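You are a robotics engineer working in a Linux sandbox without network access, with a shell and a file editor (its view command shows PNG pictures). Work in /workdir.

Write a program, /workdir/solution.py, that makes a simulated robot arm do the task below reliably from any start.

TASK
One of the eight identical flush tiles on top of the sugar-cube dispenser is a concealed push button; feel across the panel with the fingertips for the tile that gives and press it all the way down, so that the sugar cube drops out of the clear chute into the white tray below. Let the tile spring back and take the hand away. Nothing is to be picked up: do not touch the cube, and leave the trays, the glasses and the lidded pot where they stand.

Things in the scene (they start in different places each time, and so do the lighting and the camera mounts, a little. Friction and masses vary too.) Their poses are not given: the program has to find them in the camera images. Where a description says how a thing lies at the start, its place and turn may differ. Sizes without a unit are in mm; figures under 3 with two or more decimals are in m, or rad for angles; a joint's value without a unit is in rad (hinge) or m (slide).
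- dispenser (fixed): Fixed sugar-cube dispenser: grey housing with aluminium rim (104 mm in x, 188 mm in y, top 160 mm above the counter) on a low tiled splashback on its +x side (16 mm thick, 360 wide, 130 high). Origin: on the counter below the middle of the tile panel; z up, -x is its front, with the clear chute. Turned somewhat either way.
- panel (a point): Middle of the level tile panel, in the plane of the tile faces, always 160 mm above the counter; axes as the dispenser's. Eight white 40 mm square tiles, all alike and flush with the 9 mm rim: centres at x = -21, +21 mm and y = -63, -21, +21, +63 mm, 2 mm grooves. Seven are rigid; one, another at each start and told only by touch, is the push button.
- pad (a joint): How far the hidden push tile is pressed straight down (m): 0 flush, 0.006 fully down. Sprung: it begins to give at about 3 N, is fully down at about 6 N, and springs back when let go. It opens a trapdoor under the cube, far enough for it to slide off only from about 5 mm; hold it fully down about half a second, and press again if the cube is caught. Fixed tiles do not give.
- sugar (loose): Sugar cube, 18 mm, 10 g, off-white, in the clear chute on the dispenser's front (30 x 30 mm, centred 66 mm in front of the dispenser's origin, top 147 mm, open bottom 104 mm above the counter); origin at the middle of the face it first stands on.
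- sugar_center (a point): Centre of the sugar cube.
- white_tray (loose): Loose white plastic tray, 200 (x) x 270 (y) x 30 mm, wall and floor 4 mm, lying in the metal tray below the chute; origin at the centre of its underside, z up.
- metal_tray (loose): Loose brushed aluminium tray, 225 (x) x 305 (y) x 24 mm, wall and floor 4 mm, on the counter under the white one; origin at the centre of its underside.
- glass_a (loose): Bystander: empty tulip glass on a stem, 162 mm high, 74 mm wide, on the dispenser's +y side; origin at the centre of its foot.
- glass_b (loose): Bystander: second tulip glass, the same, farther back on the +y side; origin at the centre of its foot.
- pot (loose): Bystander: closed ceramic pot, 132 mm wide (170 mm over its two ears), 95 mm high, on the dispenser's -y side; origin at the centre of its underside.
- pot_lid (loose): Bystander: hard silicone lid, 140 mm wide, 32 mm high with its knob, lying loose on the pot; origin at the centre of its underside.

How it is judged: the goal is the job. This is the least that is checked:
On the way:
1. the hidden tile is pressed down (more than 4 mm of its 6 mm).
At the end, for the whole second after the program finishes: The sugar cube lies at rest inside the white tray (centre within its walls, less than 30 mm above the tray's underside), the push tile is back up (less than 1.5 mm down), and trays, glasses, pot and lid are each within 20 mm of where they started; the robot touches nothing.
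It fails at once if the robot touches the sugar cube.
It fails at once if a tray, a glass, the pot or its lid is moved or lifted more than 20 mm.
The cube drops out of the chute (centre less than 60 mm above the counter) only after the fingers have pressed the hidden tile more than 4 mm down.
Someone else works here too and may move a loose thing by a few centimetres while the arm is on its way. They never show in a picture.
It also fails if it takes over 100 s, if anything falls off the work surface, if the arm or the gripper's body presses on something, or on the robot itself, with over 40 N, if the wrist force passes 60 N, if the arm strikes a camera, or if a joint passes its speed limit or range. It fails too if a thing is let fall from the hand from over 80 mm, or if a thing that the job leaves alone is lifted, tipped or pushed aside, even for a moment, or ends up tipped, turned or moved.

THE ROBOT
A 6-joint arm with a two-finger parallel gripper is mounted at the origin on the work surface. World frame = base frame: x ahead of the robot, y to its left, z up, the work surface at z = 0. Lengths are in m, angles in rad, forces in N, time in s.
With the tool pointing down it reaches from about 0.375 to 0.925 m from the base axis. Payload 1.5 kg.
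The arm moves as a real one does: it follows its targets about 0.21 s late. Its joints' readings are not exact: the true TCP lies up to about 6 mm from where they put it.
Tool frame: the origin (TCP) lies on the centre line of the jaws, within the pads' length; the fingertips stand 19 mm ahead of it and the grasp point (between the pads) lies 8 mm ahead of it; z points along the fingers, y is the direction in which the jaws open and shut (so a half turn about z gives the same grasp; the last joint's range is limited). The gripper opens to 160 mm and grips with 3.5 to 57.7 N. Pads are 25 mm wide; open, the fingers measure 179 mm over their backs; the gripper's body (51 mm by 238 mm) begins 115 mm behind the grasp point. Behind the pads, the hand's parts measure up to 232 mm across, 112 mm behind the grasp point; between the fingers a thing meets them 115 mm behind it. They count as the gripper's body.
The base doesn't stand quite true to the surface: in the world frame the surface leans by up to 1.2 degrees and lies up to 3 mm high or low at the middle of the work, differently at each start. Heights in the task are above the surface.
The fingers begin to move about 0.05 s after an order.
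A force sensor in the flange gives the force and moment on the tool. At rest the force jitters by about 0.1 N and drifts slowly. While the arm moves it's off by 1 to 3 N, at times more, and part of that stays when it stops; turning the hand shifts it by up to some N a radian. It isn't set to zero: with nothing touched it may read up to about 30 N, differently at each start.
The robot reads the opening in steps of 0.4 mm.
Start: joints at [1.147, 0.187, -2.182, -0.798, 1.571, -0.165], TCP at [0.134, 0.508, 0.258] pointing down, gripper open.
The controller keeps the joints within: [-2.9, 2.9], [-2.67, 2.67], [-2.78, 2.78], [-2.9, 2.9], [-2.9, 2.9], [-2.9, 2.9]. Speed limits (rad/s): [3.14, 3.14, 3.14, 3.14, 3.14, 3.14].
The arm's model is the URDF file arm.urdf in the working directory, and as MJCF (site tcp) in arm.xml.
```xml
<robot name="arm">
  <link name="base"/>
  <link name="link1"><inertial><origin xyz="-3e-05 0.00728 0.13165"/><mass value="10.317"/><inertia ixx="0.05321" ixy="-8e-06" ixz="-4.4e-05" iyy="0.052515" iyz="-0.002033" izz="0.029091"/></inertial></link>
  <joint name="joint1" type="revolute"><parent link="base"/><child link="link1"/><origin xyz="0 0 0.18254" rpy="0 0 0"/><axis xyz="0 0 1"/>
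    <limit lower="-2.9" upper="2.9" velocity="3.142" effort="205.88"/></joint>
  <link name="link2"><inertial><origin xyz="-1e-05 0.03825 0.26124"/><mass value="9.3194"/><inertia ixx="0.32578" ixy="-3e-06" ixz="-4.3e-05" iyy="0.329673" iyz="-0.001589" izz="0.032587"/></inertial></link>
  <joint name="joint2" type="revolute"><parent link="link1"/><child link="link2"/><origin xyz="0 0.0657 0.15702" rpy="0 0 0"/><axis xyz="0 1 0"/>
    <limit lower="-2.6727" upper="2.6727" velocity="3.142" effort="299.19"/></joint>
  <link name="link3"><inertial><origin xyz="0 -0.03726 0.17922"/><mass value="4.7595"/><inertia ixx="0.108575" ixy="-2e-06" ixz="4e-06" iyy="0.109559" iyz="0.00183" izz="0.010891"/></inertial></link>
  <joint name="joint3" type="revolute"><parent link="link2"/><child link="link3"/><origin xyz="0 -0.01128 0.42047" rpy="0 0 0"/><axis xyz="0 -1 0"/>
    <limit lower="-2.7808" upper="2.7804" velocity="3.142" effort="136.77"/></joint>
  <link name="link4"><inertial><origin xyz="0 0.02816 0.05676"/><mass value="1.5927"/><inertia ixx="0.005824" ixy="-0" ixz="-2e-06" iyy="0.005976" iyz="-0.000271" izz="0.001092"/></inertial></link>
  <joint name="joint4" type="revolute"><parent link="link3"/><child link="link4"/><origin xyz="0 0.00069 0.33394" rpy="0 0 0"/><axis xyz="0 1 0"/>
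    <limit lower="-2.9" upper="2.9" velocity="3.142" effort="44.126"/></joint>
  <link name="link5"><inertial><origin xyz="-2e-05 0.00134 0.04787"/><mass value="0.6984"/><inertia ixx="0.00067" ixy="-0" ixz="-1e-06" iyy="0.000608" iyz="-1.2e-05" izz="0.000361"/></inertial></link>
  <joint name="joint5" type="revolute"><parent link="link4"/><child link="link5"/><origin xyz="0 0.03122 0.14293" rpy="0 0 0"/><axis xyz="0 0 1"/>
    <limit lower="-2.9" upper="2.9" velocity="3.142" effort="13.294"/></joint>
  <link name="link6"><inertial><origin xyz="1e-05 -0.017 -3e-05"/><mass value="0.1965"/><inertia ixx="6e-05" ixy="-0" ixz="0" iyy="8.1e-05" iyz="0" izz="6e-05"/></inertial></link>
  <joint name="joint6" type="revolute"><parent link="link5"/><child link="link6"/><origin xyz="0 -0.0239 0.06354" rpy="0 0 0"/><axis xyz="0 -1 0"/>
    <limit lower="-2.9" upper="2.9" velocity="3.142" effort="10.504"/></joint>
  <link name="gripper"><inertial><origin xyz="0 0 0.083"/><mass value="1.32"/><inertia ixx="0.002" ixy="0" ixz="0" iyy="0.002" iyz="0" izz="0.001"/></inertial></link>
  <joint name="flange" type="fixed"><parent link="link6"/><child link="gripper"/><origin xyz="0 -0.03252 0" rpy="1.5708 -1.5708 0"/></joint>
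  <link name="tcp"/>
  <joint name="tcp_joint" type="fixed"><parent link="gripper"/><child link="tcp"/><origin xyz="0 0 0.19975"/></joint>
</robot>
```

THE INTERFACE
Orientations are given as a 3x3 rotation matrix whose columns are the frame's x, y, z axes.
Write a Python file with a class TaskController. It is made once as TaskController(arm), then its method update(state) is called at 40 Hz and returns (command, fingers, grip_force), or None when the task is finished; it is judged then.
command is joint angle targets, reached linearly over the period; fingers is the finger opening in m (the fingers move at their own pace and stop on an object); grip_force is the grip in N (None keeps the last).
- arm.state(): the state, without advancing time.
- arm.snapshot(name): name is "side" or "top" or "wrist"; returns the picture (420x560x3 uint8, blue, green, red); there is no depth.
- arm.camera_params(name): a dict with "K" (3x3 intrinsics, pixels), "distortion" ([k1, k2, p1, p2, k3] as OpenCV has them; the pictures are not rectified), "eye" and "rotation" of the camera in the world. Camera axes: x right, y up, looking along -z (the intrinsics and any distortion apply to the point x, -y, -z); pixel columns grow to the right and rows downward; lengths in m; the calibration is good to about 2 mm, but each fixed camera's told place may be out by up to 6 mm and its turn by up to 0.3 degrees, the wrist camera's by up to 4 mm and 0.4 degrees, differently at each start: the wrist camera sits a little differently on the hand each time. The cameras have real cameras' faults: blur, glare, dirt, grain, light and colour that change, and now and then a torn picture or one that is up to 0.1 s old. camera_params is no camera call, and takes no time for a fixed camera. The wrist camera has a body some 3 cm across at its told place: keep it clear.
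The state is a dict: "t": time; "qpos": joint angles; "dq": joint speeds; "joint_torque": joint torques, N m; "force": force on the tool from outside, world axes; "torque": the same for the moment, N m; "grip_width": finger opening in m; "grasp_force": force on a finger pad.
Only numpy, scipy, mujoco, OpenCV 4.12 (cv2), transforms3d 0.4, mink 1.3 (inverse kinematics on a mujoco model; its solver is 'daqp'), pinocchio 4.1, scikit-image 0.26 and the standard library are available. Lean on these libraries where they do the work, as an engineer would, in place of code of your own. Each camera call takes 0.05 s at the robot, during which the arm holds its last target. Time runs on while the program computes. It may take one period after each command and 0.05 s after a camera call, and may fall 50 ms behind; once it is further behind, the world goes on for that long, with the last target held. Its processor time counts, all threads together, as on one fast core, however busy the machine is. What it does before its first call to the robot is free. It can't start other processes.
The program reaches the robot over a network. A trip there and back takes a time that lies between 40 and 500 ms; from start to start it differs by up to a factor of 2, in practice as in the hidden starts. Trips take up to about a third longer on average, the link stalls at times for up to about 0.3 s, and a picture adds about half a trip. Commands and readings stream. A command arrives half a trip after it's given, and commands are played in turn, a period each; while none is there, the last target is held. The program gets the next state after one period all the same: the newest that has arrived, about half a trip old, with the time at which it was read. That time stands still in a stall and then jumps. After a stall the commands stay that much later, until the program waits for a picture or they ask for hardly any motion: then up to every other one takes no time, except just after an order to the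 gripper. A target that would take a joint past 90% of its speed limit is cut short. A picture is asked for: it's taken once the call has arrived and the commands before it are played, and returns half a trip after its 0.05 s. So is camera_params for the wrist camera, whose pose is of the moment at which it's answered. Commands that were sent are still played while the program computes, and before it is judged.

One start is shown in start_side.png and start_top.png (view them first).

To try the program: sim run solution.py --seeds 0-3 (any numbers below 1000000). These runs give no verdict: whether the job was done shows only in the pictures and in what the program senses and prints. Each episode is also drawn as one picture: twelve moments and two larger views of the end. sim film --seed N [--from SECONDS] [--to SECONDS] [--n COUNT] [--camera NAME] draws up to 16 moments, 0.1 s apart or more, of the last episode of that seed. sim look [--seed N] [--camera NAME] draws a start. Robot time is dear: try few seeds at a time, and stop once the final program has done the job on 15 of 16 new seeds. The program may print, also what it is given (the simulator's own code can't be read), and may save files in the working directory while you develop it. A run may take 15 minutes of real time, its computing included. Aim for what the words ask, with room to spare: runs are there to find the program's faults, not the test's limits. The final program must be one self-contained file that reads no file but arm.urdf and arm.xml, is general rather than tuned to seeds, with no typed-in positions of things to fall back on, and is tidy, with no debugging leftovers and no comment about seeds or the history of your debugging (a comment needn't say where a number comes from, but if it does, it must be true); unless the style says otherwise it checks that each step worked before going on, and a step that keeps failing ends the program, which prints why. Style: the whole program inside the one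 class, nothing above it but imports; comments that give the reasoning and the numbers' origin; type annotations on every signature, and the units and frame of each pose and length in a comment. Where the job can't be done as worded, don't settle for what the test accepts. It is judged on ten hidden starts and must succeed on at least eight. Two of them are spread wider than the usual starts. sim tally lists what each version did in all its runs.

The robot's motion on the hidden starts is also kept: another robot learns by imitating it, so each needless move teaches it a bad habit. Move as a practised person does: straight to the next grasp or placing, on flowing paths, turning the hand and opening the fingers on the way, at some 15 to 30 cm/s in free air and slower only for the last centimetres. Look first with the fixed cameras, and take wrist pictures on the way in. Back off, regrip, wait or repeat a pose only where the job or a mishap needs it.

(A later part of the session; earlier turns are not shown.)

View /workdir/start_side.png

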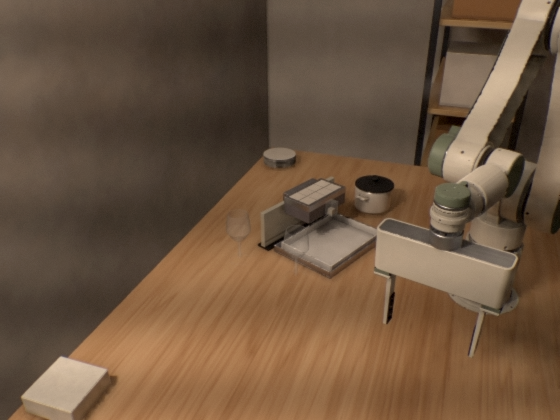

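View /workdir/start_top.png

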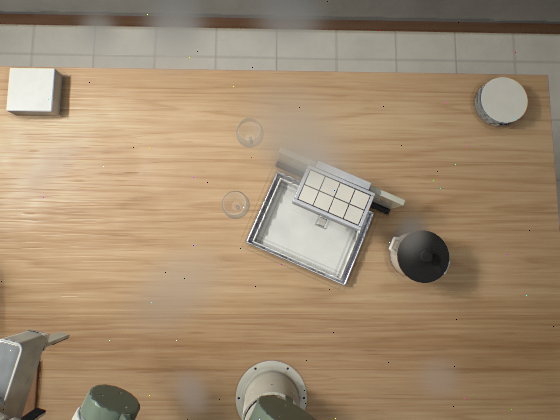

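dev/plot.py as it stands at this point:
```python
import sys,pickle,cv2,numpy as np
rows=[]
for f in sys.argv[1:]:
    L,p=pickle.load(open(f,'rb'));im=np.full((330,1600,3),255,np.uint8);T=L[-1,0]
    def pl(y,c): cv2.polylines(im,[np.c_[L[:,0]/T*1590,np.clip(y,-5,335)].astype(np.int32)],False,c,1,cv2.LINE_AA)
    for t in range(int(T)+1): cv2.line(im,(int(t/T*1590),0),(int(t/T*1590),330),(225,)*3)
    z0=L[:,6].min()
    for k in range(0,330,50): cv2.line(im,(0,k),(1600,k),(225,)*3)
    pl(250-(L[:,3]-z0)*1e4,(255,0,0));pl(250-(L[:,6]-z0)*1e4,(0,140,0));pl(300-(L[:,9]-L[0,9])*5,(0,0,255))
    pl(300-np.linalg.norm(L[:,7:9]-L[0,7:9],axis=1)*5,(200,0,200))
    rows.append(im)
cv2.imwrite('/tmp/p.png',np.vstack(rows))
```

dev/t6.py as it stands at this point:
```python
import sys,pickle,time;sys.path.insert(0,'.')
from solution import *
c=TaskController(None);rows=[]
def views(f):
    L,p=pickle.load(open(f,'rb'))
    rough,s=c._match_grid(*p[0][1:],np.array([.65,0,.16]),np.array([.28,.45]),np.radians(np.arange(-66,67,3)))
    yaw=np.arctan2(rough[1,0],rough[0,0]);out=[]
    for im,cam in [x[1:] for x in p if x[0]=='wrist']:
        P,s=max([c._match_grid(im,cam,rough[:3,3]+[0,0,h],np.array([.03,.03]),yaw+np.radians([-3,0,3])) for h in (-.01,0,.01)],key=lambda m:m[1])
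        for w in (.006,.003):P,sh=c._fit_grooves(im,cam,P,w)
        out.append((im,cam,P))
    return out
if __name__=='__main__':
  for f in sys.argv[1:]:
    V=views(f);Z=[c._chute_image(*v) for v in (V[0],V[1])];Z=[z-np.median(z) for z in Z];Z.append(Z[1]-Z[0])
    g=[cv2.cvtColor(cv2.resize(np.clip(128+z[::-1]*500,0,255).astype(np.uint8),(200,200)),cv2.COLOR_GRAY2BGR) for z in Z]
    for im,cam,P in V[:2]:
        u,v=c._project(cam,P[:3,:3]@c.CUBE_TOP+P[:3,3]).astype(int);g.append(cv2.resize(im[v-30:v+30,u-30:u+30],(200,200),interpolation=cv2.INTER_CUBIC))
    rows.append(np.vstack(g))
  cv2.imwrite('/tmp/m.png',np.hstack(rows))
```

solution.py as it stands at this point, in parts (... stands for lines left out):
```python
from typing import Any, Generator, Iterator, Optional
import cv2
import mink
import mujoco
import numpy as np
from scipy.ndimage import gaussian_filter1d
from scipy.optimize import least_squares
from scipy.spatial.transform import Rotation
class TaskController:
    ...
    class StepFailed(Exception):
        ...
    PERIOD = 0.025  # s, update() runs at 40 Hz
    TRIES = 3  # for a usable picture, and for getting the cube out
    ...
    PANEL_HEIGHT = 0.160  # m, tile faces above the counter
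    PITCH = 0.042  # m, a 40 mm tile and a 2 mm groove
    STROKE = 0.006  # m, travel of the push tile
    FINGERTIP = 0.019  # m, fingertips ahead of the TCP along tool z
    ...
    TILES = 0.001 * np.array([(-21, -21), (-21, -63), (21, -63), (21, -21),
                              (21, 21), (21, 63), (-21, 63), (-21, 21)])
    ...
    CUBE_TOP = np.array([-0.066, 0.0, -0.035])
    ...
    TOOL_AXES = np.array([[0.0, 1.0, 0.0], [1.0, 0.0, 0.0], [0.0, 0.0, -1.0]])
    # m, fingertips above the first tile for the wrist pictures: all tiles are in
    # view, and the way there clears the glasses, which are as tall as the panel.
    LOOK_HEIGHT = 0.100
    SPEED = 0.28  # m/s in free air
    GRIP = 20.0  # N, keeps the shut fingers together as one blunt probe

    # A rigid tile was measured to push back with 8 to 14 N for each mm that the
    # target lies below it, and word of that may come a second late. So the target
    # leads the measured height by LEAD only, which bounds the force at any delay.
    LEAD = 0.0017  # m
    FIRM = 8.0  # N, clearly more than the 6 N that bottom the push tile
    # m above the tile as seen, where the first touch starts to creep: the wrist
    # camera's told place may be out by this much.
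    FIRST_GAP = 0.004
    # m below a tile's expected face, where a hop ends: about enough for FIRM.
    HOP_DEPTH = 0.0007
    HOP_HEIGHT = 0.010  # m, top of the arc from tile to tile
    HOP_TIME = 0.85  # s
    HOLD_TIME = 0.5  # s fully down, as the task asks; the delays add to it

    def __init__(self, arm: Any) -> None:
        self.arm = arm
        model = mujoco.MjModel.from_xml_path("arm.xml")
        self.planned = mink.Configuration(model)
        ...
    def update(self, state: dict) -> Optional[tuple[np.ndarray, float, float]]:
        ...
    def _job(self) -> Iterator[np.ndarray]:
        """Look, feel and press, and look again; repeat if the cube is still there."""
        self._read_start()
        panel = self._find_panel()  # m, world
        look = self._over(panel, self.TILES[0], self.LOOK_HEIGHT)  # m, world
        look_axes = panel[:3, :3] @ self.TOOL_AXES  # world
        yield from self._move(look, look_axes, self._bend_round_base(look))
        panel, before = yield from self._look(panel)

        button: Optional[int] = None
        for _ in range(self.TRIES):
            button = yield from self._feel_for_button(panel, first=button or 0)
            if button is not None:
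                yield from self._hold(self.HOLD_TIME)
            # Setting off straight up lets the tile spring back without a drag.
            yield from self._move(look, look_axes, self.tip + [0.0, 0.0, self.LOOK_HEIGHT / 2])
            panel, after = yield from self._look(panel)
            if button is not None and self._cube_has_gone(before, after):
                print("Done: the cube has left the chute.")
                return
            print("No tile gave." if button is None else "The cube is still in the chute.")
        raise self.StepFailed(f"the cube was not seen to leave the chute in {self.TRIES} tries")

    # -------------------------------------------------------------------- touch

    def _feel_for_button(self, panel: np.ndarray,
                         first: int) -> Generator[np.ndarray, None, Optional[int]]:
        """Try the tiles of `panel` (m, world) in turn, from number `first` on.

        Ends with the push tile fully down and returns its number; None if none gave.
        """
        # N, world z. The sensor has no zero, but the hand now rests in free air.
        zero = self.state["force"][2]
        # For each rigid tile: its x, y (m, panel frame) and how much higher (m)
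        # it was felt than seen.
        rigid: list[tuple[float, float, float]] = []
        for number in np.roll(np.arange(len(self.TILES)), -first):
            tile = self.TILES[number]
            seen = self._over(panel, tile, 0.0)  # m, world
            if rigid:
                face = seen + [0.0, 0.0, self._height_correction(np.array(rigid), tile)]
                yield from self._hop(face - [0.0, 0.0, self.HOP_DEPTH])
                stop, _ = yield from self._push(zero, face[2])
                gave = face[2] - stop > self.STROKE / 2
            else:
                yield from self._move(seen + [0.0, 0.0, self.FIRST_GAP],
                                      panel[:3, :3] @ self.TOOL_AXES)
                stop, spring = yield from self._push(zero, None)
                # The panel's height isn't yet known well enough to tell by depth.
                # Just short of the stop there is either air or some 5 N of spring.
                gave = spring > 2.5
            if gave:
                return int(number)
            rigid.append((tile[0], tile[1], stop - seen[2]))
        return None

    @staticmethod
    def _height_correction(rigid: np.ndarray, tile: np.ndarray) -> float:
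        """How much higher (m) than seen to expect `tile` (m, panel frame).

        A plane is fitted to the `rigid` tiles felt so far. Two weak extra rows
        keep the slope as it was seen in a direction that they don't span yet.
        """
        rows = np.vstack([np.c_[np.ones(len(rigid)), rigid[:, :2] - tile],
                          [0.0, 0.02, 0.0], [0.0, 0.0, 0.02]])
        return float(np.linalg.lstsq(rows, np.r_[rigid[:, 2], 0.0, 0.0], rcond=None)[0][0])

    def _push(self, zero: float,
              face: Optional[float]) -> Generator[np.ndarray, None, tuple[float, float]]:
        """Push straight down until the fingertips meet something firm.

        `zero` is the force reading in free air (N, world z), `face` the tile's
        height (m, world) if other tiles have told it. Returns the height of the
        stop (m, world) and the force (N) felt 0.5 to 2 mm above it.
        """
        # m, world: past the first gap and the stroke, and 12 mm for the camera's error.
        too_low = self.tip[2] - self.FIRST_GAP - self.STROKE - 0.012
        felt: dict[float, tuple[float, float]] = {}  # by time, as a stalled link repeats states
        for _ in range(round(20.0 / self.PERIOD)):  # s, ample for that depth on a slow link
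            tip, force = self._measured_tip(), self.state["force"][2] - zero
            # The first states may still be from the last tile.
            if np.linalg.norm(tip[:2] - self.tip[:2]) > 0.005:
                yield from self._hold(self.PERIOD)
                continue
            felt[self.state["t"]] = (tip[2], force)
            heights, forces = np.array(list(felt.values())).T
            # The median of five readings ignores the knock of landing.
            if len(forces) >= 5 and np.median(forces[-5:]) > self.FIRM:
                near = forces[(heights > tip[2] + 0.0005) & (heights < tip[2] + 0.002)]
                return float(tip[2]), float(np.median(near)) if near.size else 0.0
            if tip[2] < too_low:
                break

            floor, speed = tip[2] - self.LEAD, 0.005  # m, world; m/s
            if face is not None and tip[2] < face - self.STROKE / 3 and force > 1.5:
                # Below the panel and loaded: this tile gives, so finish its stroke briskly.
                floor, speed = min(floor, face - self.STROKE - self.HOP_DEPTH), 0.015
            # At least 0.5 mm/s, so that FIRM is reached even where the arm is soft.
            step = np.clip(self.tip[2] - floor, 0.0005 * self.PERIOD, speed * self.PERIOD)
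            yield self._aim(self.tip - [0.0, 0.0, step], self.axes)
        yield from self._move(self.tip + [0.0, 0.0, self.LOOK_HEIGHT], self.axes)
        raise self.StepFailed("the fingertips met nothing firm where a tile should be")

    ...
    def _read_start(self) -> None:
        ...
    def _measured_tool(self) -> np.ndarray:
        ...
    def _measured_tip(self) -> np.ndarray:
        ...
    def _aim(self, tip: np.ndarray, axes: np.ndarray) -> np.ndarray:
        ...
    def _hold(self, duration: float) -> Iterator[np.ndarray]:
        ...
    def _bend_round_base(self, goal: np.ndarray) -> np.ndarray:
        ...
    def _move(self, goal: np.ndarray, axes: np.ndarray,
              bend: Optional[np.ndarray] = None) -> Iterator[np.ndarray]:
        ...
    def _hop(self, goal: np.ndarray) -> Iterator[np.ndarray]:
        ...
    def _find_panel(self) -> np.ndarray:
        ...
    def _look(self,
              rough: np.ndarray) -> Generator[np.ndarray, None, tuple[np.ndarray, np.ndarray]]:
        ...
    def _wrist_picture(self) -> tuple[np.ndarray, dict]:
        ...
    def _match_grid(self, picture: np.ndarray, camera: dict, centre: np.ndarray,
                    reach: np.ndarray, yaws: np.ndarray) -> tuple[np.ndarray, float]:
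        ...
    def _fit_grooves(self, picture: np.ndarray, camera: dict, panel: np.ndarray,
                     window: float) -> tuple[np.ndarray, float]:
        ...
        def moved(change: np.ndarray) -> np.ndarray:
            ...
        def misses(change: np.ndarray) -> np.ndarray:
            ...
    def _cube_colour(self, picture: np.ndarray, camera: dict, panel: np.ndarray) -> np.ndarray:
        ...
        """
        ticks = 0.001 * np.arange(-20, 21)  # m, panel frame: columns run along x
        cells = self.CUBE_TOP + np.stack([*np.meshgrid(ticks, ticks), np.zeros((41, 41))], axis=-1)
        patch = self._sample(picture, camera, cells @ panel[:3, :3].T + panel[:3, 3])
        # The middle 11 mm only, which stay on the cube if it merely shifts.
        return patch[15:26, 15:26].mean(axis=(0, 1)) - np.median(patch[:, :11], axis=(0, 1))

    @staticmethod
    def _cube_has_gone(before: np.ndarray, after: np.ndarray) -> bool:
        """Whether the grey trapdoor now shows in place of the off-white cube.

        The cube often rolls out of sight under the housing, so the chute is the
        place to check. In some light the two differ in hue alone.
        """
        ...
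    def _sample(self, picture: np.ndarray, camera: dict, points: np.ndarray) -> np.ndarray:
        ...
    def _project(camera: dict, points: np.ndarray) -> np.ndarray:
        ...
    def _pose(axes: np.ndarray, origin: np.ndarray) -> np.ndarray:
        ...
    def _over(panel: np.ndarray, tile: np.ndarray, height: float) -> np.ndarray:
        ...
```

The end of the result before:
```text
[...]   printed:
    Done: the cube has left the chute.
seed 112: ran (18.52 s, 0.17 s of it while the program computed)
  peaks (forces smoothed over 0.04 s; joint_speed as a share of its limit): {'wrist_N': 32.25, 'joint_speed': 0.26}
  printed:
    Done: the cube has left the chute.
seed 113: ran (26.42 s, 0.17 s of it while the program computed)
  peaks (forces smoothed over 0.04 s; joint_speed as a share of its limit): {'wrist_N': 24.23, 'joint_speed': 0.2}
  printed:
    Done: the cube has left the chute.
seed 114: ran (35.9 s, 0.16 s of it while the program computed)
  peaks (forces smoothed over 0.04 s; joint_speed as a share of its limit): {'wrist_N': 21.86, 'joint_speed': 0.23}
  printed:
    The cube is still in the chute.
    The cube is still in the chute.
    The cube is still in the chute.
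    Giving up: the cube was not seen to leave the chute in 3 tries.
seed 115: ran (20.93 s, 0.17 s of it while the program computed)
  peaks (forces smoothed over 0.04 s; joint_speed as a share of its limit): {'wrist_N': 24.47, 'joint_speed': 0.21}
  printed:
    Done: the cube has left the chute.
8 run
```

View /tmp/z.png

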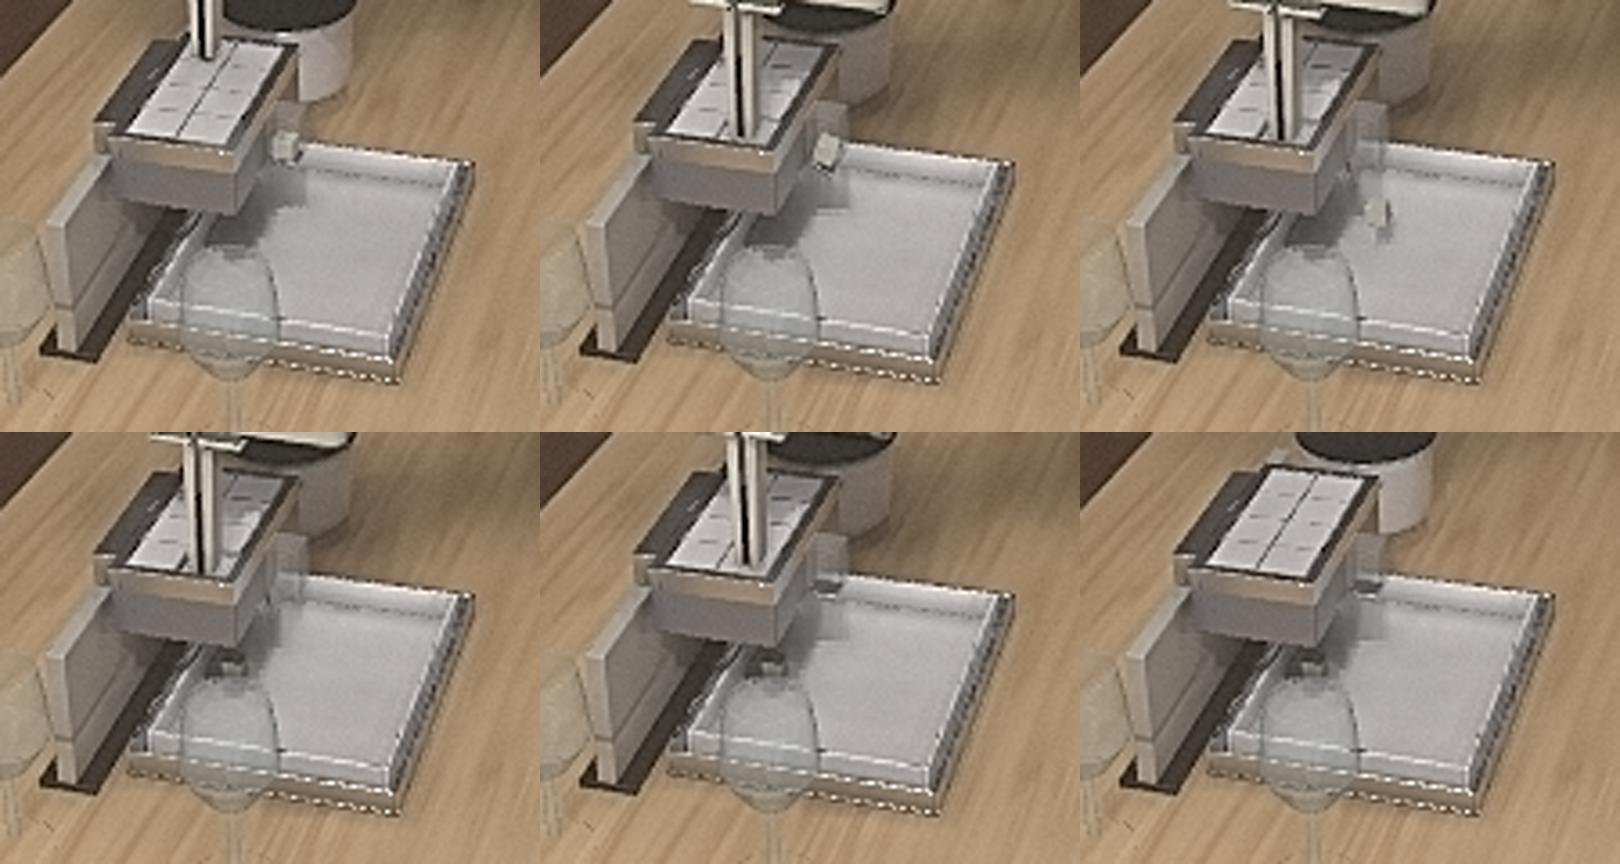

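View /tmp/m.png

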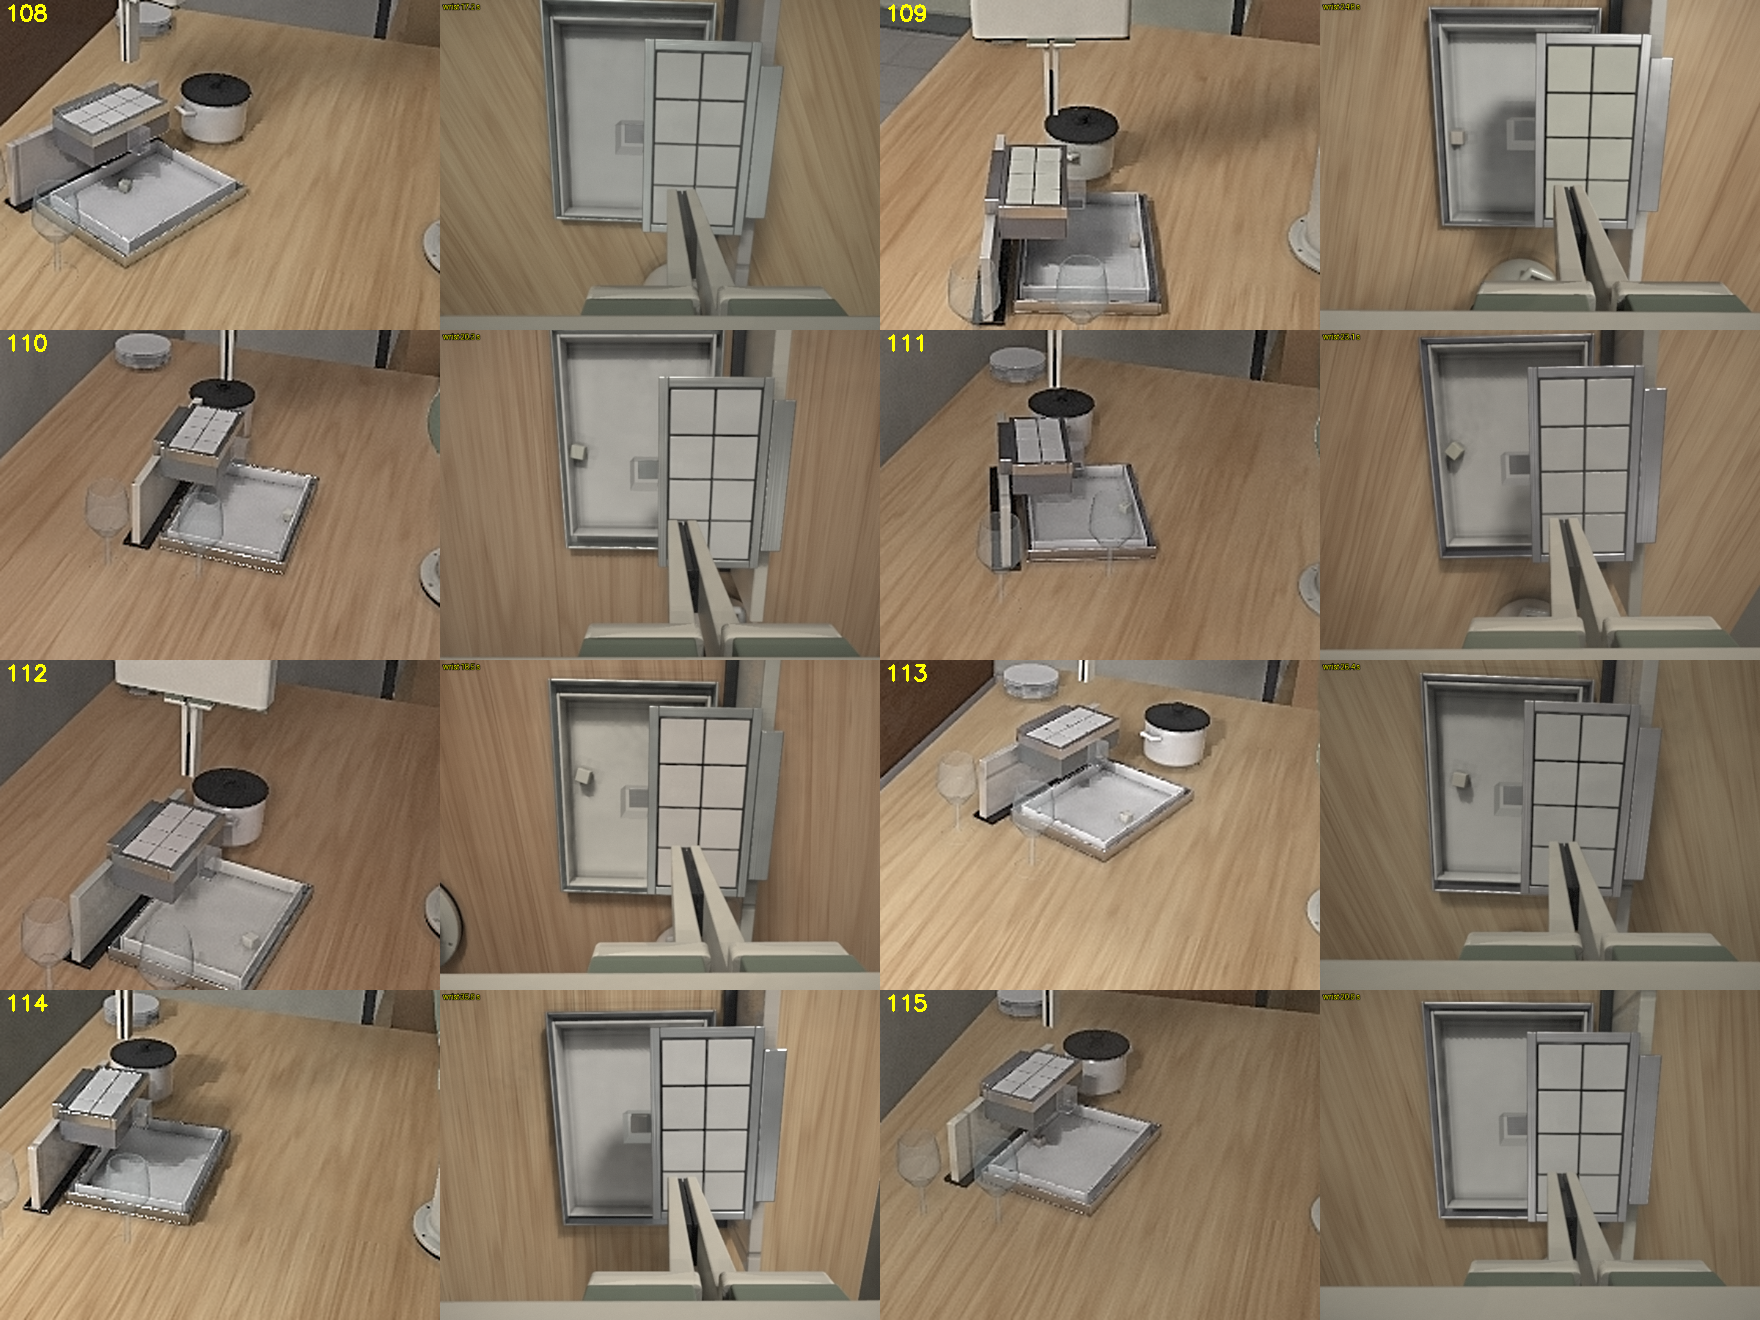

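```bash
cd /workdir; cat solution.py dev/wrap.txt > dev/logged.py; sim run dev/logged.py --seeds 110 | tee /tmp/o.txt;  sim run dev/logged.py --seeds 114 | tee -a /tmp/o.txt; F=$(grep -o 'dev/log_.*pkl' /tmp/o.txt); python3 dev/plot.py $F
cat > dev/t10.py <<'E'
import sys;sys.path.insert(0,'dev')
from t6 import *
G=[]
for im,cam,P in views(sys.argv[1]):
    u,v=c._project(cam,P[:3,:3]@c.CUBE_TOP+P[:3,3]).astype(int);g=cv2.resize(im[v-40:v+40,u-40:u+40],(400,400),interpolation=cv2.INTER_CUBIC);G.append(g);print(c._cube_colour(im,cam,P))
cv2.imwrite('/tmp/m.png',cv2.normalize(np.hstack(G),None,0,255,cv2.NORM_MINMAX))
E
python3 dev/t10.py $(echo $F | cut -d' ' -f2)
```

View /tmp/p.png

View /tmp/m.png

```text
seed 110: ran (20.31 s, 0.17 s of it while the program computed)
  peaks (forces smoothed over 0.04 s; joint_speed as a share of its limit): {'wrist_N': 44.66, 'joint_speed': 0.25}
  printed:
    top [ 0.496 -0.086  0.16 ]
    fit 0.86 [ 0.5103 -0.0877  0.1669] [ 1.  -3.  -0.3] settle 0.0005
    push t=9.7 dz=-3.49 spring=0.56
    push t=11.0 dz=0.44 spring=0.27
    push t=13.0 dz=-0.97 spring=-0.07
    push t=16.4 dz=-6.55 spring=5.61
    fit 0.86 [ 0.5103 -0.0881  0.1682] [ 0.8 -3.1 -0.3] settle 0.0007
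    change 0.240
    Done: the cube has left the chute.
    dev/log_552.pkl
seed 110 drawn, picture: /workdir/pics/film_28_110.png
1 run
seed 114: ran (35.86 s, 0.19 s of it while the program computed)
  peaks (forces smoothed over 0.04 s; joint_speed as a share of its limit): {'wrist_N': 21.81, 'joint_speed': 0.23}
  printed:
    top [ 0.65 -0.01  0.16]
    fit 0.93 [ 0.6581 -0.0026  0.1643] [ 0.1 -1.8  0.5] settle 0.0007
    push t=7.5 dz=0.47 spring=0.66
    push t=8.9 dz=0.63 spring=-0.07
    push t=10.5 dz=-0.51 spring=0.30
    push t=12.2 dz=-0.32 spring=0.37
    push t=13.8 dz=-0.19 spring=-0.01
    push t=16.6 dz=-6.06 spring=5.89
    fit 0.92 [ 0.6573 -0.0028  0.1648] [ 0.3 -1.7  0.5] settle 0.0009
    change 0.002
    The cube is still in the chute.
    push t=24.3 dz=-7.99 spring=5.60
    fit 0.92 [ 0.6574 -0.0026  0.1645] [ 0.2 -1.7  0.5] settle 0.0005
    change 0.004
    The cube is still in the chute.
    push t=32.1 dz=-7.66 spring=5.29
    fit 0.92 [ 0.6573 -0.0026  0.1648] [-0.  -1.6  0.5] settle 0.0009
    change 0.002
    The cube is still in the chute.
    Giving up: the cube was not seen to leave the chute in 3 tries.
    dev/log_286.pkl
seed 114 drawn, picture: /workdir/pics/film_29_114.png
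1 run
[-0.3786931  -0.37166023 -0.3591962 ]
[-0.3820901  -0.37249136 -0.36094236]
[-0.38178396 -0.3748455  -0.36170816]
[-0.37803745 -0.36981106 -0.35785532]
```

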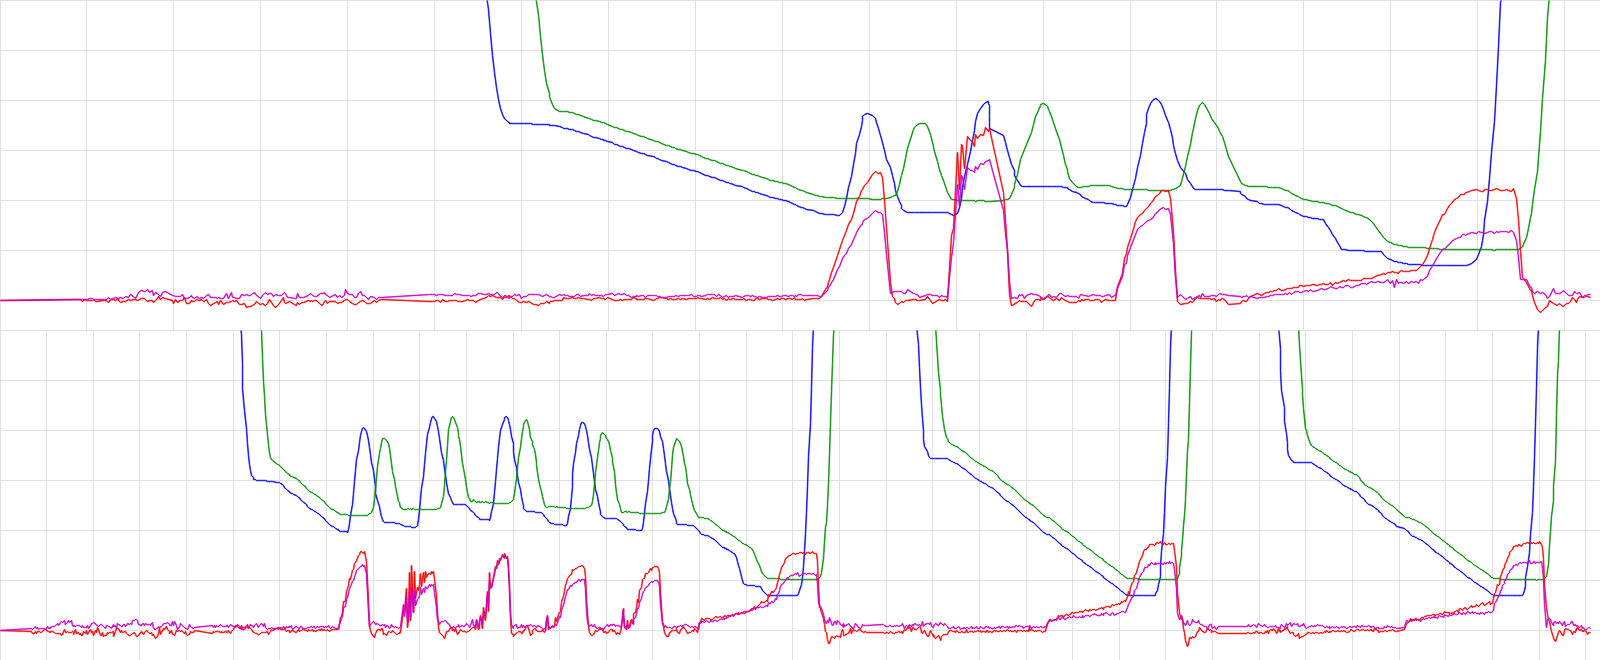

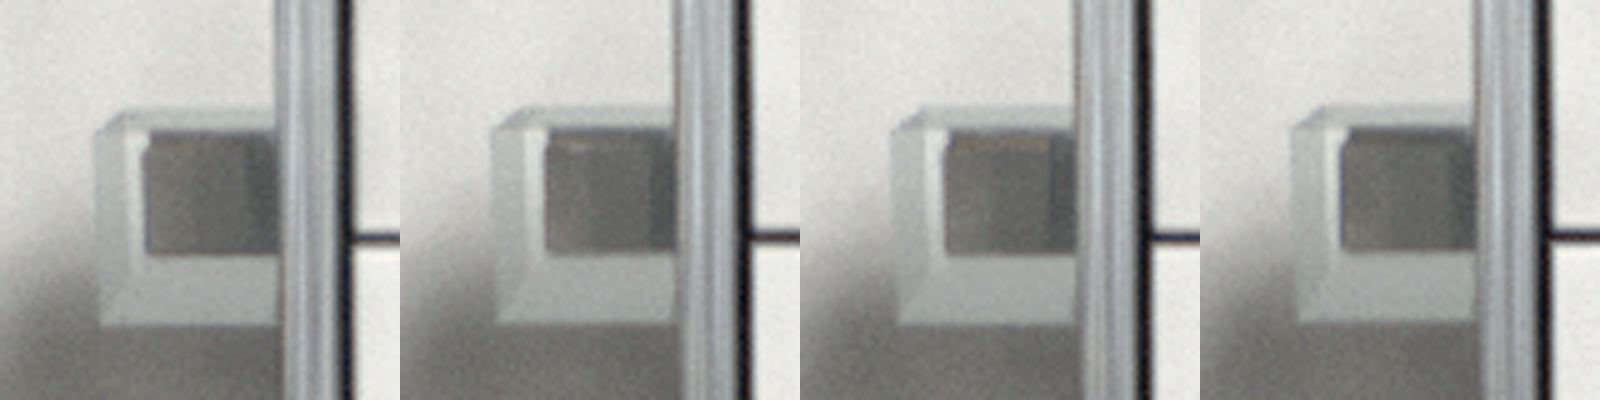

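```bash
cd /workdir; cat > dev/zoom.py <<'E'
import subprocess,cv2,numpy as np,sys
seed,cam,x0,y0,w,h=sys.argv[1],sys.argv[2],*map(int,sys.argv[3:7]);G=[]
for t in map(float,sys.argv[7:]):
    o=subprocess.run(f'sim film --seed {seed} --from {t} --to {t+.1} --n 1 --camera {cam}',shell=True,capture_output=True,text=True)
    a=cv2.imread(o.stdout.split()[-1])[y0:y0+h,x0:x0+w];a=cv2.resize(a,(400,400*h//w),interpolation=cv2.INTER_CUBIC);cv2.putText(a,str(t),(5,20),0,.7,(0,255,255),2);G.append(a)
cv2.imwrite(f'/tmp/z_{cam}.png',np.vstack([np.hstack(G[i:i+4]) for i in range(0,len(G),4)]))
E
python3 dev/zoom.py 114 side 265 195 60 60 14.2 15.3 15.7 16.0 16.3 16.8 17.3 18.0 22.8 23.8 24.6 26;  python3 dev/zoom.py 114 wrist 120 170 220 220 14.2 15.3 15.7 16.0 16.3 16.8 17.3 18.0
```

View /tmp/z_side.png

View /tmp/z_wrist.png

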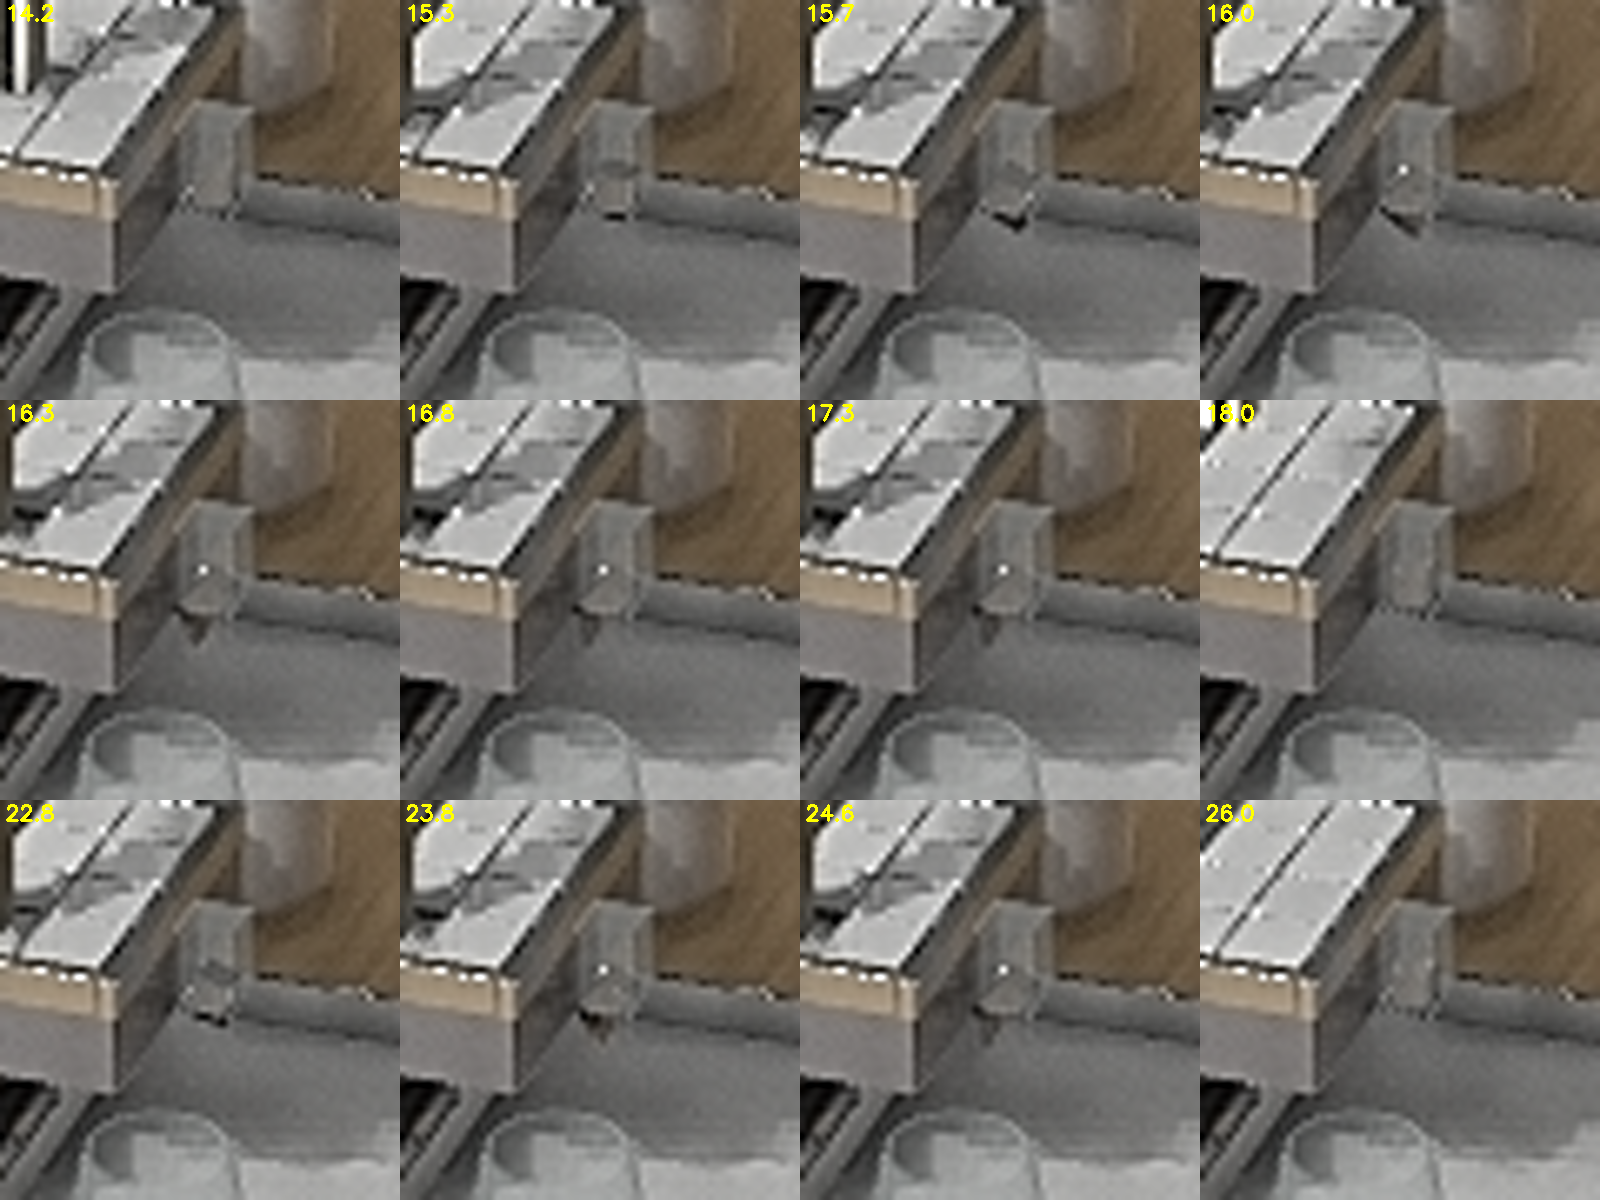

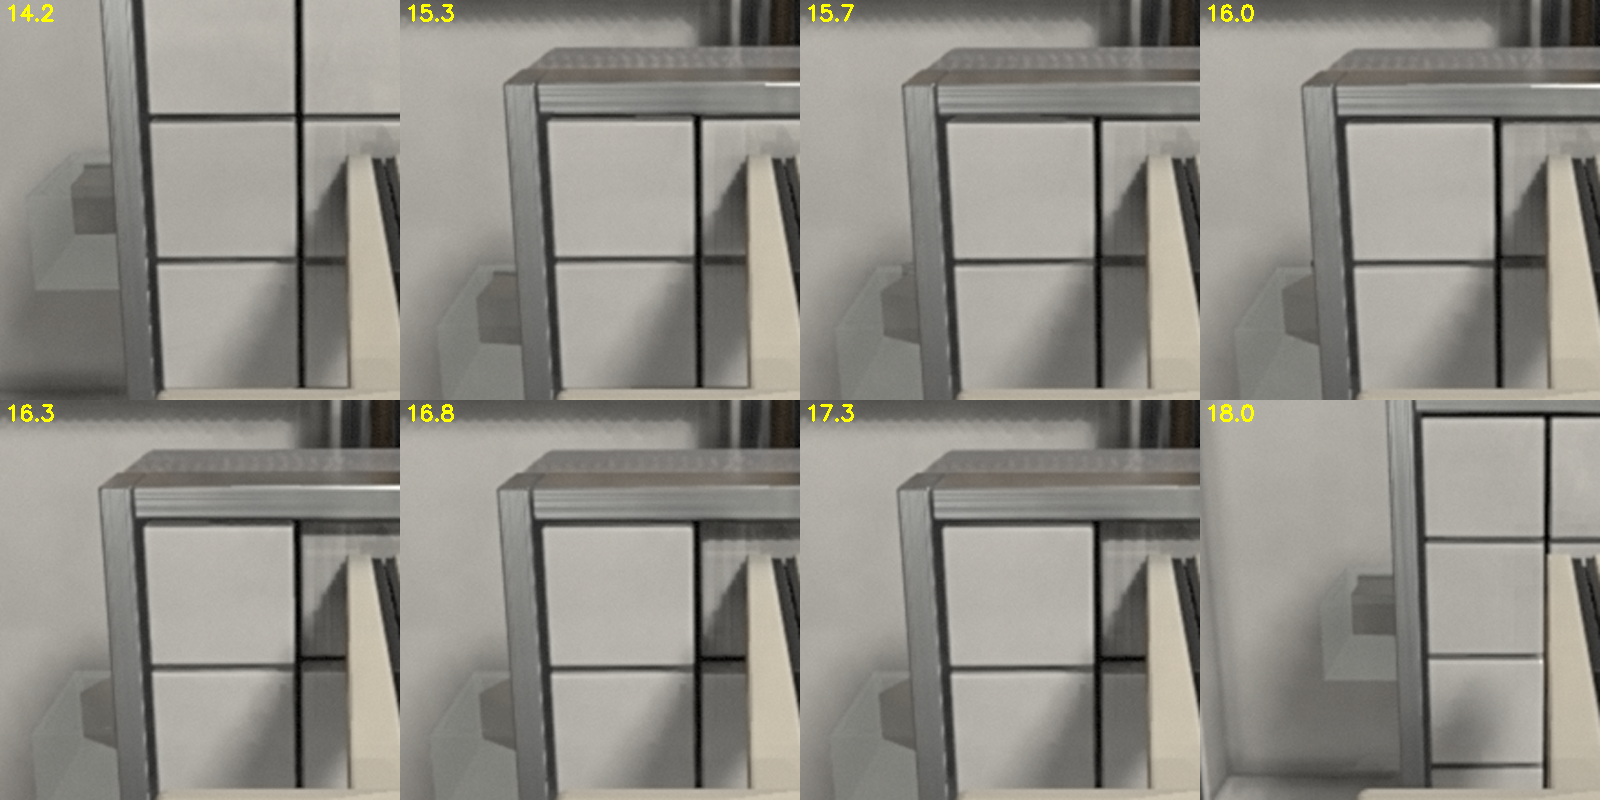

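```bash
cd /workdir; python3 - <<'E'
s=open('solution.py').read()
def rep(a,b):
    global s
    assert s.count(a)==1,a
    s=s.replace(a,b)
a=s.index("    # A rigid tile was measured");b=s.index("    HOP_HEIGHT =")
s=s[:a]+'''    # A rigid tile pushes back the more, the farther the target lies below it, and
    # word of that may come a second late. So the target leads the measured height
    # only by a little, which bounds the force at any delay. The lead grows with
    # the reach: the arm measured about 15 N/mm at 0.5 m and 9 N/mm at 0.65 m.
    LEAD = 0.0027  # m of lead for each m from the base axis
    FIRM = 8.0  # N, clearly more than the 6 N that bottom the push tile
    # m above the tile as seen, where the first touch starts to creep: the wrist
    # camera's told place may be out by this much.
    FIRST_GAP = 0.004
    # m above a tile's expected face, where a hop ends: fingertips that land while
    # still moving sideways jam, with about twice the force.
    HOP_GAP = 0.0007
    # m below an expected stop that the target may go without waiting for readings:
    # about enough for FIRM, and harmless if the stop is 1 mm higher.
    PRELOAD = 0.0006
'''+s[b:]
rep("HOP_TIME = 0.85","HOP_TIME = 0.75")
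a=s.index("        button: Optional[int] = None");b=s.index("            # Setting off straight up")
s=s[:a]+'''        bottom: Optional[np.ndarray] = None  # m, world: the push tile's face when fully down
        for _ in range(self.TRIES):
            zero = self.state["force"][2]  # N, world z: the reading at rest in free air
            if bottom is None:
                bottom = yield from self._feel_for_button(panel, zero)
            else:
                yield from self._press_quickly(bottom, zero)
            if bottom is not None:
                yield from self._hold(self.HOLD_TIME)
'''+s[b:]
rep("if button is not None and self._cube","if bottom is not None and self._cube")
rep('if button is None else','if bottom is None else')
a=s.index("    def _feel_for_button");b=s.index("    @staticmethod\n    def _height_correction")
s=s[:a]+'''    def _feel_for_button(self, panel: np.ndarray,
                         zero: float) -> Generator[np.ndarray, None, Optional[np.ndarray]]:
        """Try the tiles of `panel` (m, world) in turn; `zero` is the free-air force (N).

        Ends with the push tile fully down and returns the middle of its face
        there (m, world), or None if no tile gave.
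        """
        # For each rigid tile: its x, y (m, panel frame) and how much higher (m)
        # it was felt than seen.
        rigid: list[tuple[float, float, float]] = []
        for tile in self.TILES:
            seen = self._over(panel, tile, 0.0)  # m, world
            if rigid:
                face = seen + [0.0, 0.0, self._height_correction(np.array(rigid), tile)]
                yield from self._hop(face + [0.0, 0.0, self.HOP_GAP])
                stop, _ = yield from self._push(zero, face[2])
                gave = face[2] - stop > self.STROKE / 2
            else:
                yield from self._move(seen + [0.0, 0.0, self.FIRST_GAP],
                                      panel[:3, :3] @ self.TOOL_AXES)
                stop, spring = yield from self._push(zero, None)
                # The panel's height isn't yet known well enough to tell by depth.
                # Just short of the stop there is either air or some 5 N of spring.
                gave = spring > 2.5
            if gave:
                return np.array([seen[0], seen[1], stop])
            rigid.append((tile[0], tile[1], stop - seen[2]))
        return None

    def _press_quickly(self, bottom: np.ndarray, zero: float) -> Iterator[np.ndarray]:
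        """Press the push tile to `bottom` (m, world) in one stroke; `zero` as for `_push`.

        Over a trapdoor that opens slowly the cube may tip and wedge across the
        chute. With the stop's height known, the door can be swung from under it.
        """
        yield from self._move(bottom, self.axes, bottom + [0.0, 0.0, self.LOOK_HEIGHT])
        yield from self._push(zero, bottom[2])

'''+s[b:]
a=s.index("        `zero` is the force reading");b=s.index("        yield from self._move(self.tip + [0.0, 0.0, self.LOOK_HEIGHT], self.axes)")
s=s[:a]+'''        `zero` is the force reading in free air (N, world z), `face` the height
        (m, world) at which earlier touches expect the tile, if any. Returns the
        height of the stop (m, world) and the force (N) felt 0.5 to 2 mm above it.
        """
        # m, world: past the first gap and the stroke, and 12 mm for the camera's error.
        too_low = self.tip[2] - self.FIRST_GAP - self.STROKE - 0.012
        lead = self.LEAD * np.linalg.norm(self.tip[:2])  # m
        # m, world: how low the target may go, whatever the readings.
        safe = self.tip[2] if face is None else face - self.PRELOAD
        speed = 0.005  # m/s
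        felt: dict[float, tuple[float, float]] = {}  # by time, as a stalled link repeats states
        for _ in range(round(20.0 / self.PERIOD)):  # s, ample for that depth on a slow link
            tip, force = self._measured_tip(), self.state["force"][2] - zero
            step = np.clip(self.tip[2] - safe, 0.0, speed * self.PERIOD)  # m
            # The first states may still be from the last tile or from the way here.
            if np.linalg.norm(tip - self.tip) < 1.5 * self.STROKE:
                felt[self.state["t"]] = (tip[2], force)
                heights, forces = np.array(list(felt.values())).T
                # The median of five readings ignores the knock of landing.
                if len(forces) >= 5 and np.median(forces[-5:]) > self.FIRM:
                    near = forces[(heights > tip[2] + 0.0005) & (heights < tip[2] + 0.002)]
                    return float(tip[2]), float(np.median(near)) if near.size else 0.0
                if tip[2] < too_low:
                    break
                if face is not None and tip[2] < face - self.STROKE / 3 and force > 1.5:
                    # Below the panel and loaded: this tile gives, so finish its stroke briskly.
                    safe, speed = face - self.STROKE - self.PRELOAD, 0.03
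                # At least 0.5 mm/s, so that FIRM is reached even where the arm is soft.
                step = np.clip(self.tip[2] - min(safe, tip[2] - lead),
                               0.0005 * self.PERIOD, speed * self.PERIOD)
            yield self._aim(self.tip - [0.0, 0.0, step], self.axes)
'''+s[b:]
open('solution.py','w').write(s)
E
cat solution.py dev/wrap.txt > dev/logged.py; (sim run dev/logged.py --seeds 110;  sim run dev/logged.py --seeds 114) | tee /tmp/o.txt; python3 dev/plot.py $(grep -o 'dev/log_.*pkl' /tmp/o.txt)
```

View /tmp/p.png

```text
seed 110: ran (21.48 s, 0.17 s of it while the program computed)
  peaks (forces smoothed over 0.04 s; joint_speed as a share of its limit): {'wrist_N': 31.34, 'joint_speed': 0.25}
  printed:
    top [ 0.496 -0.086  0.16 ]
    fit 0.86 [ 0.5103 -0.0877  0.1669] [ 1.  -3.  -0.3] settle 0.0005
    push t=10.4 dz=-3.48 spring=0.62
    push t=12.0 dz=0.52 spring=0.15
    push t=14.0 dz=-1.04 spring=0.37
    push t=17.6 dz=-6.52 spring=5.90
    fit 0.87 [ 0.5104 -0.088   0.1683] [ 0.8 -2.8 -0.3] settle 0.0007
    change 0.241
    Done: the cube has left the chute.
    dev/log_398.pkl
seed 110 drawn, picture: /workdir/pics/film_30_110.png
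1 run
seed 114: ran (25.27 s, 0.19 s of it while the program computed)
  peaks (forces smoothed over 0.04 s; joint_speed as a share of its limit): {'wrist_N': 21.17, 'joint_speed': 0.23}
  printed:
    top [ 0.65 -0.01  0.16]
    fit 0.93 [ 0.6581 -0.0026  0.1643] [ 0.1 -1.8  0.5] settle 0.0007
    push t=7.5 dz=0.46 spring=0.66
    push t=8.9 dz=0.63 spring=0.14
    push t=10.6 dz=-0.48 spring=0.54
    push t=12.2 dz=-0.34 spring=0.66
    push t=13.9 dz=-0.19 spring=0.61
    push t=16.6 dz=-6.04 spring=5.99
    fit 0.92 [ 0.6573 -0.0027  0.1649] [ 0.1 -1.6  0.5] settle 0.0009
    change 0.007
    The cube is still in the chute.
    push t=21.6 dz=-0.06 spring=5.54
    fit 0.92 [ 0.6573 -0.0026  0.1645] [-0.  -1.6  0.5] settle 0.0008
    change 0.043
    Done: the cube has left the chute.
    dev/log_803.pkl
seed 114 drawn, picture: /workdir/pics/film_31_114.png
1 run
```

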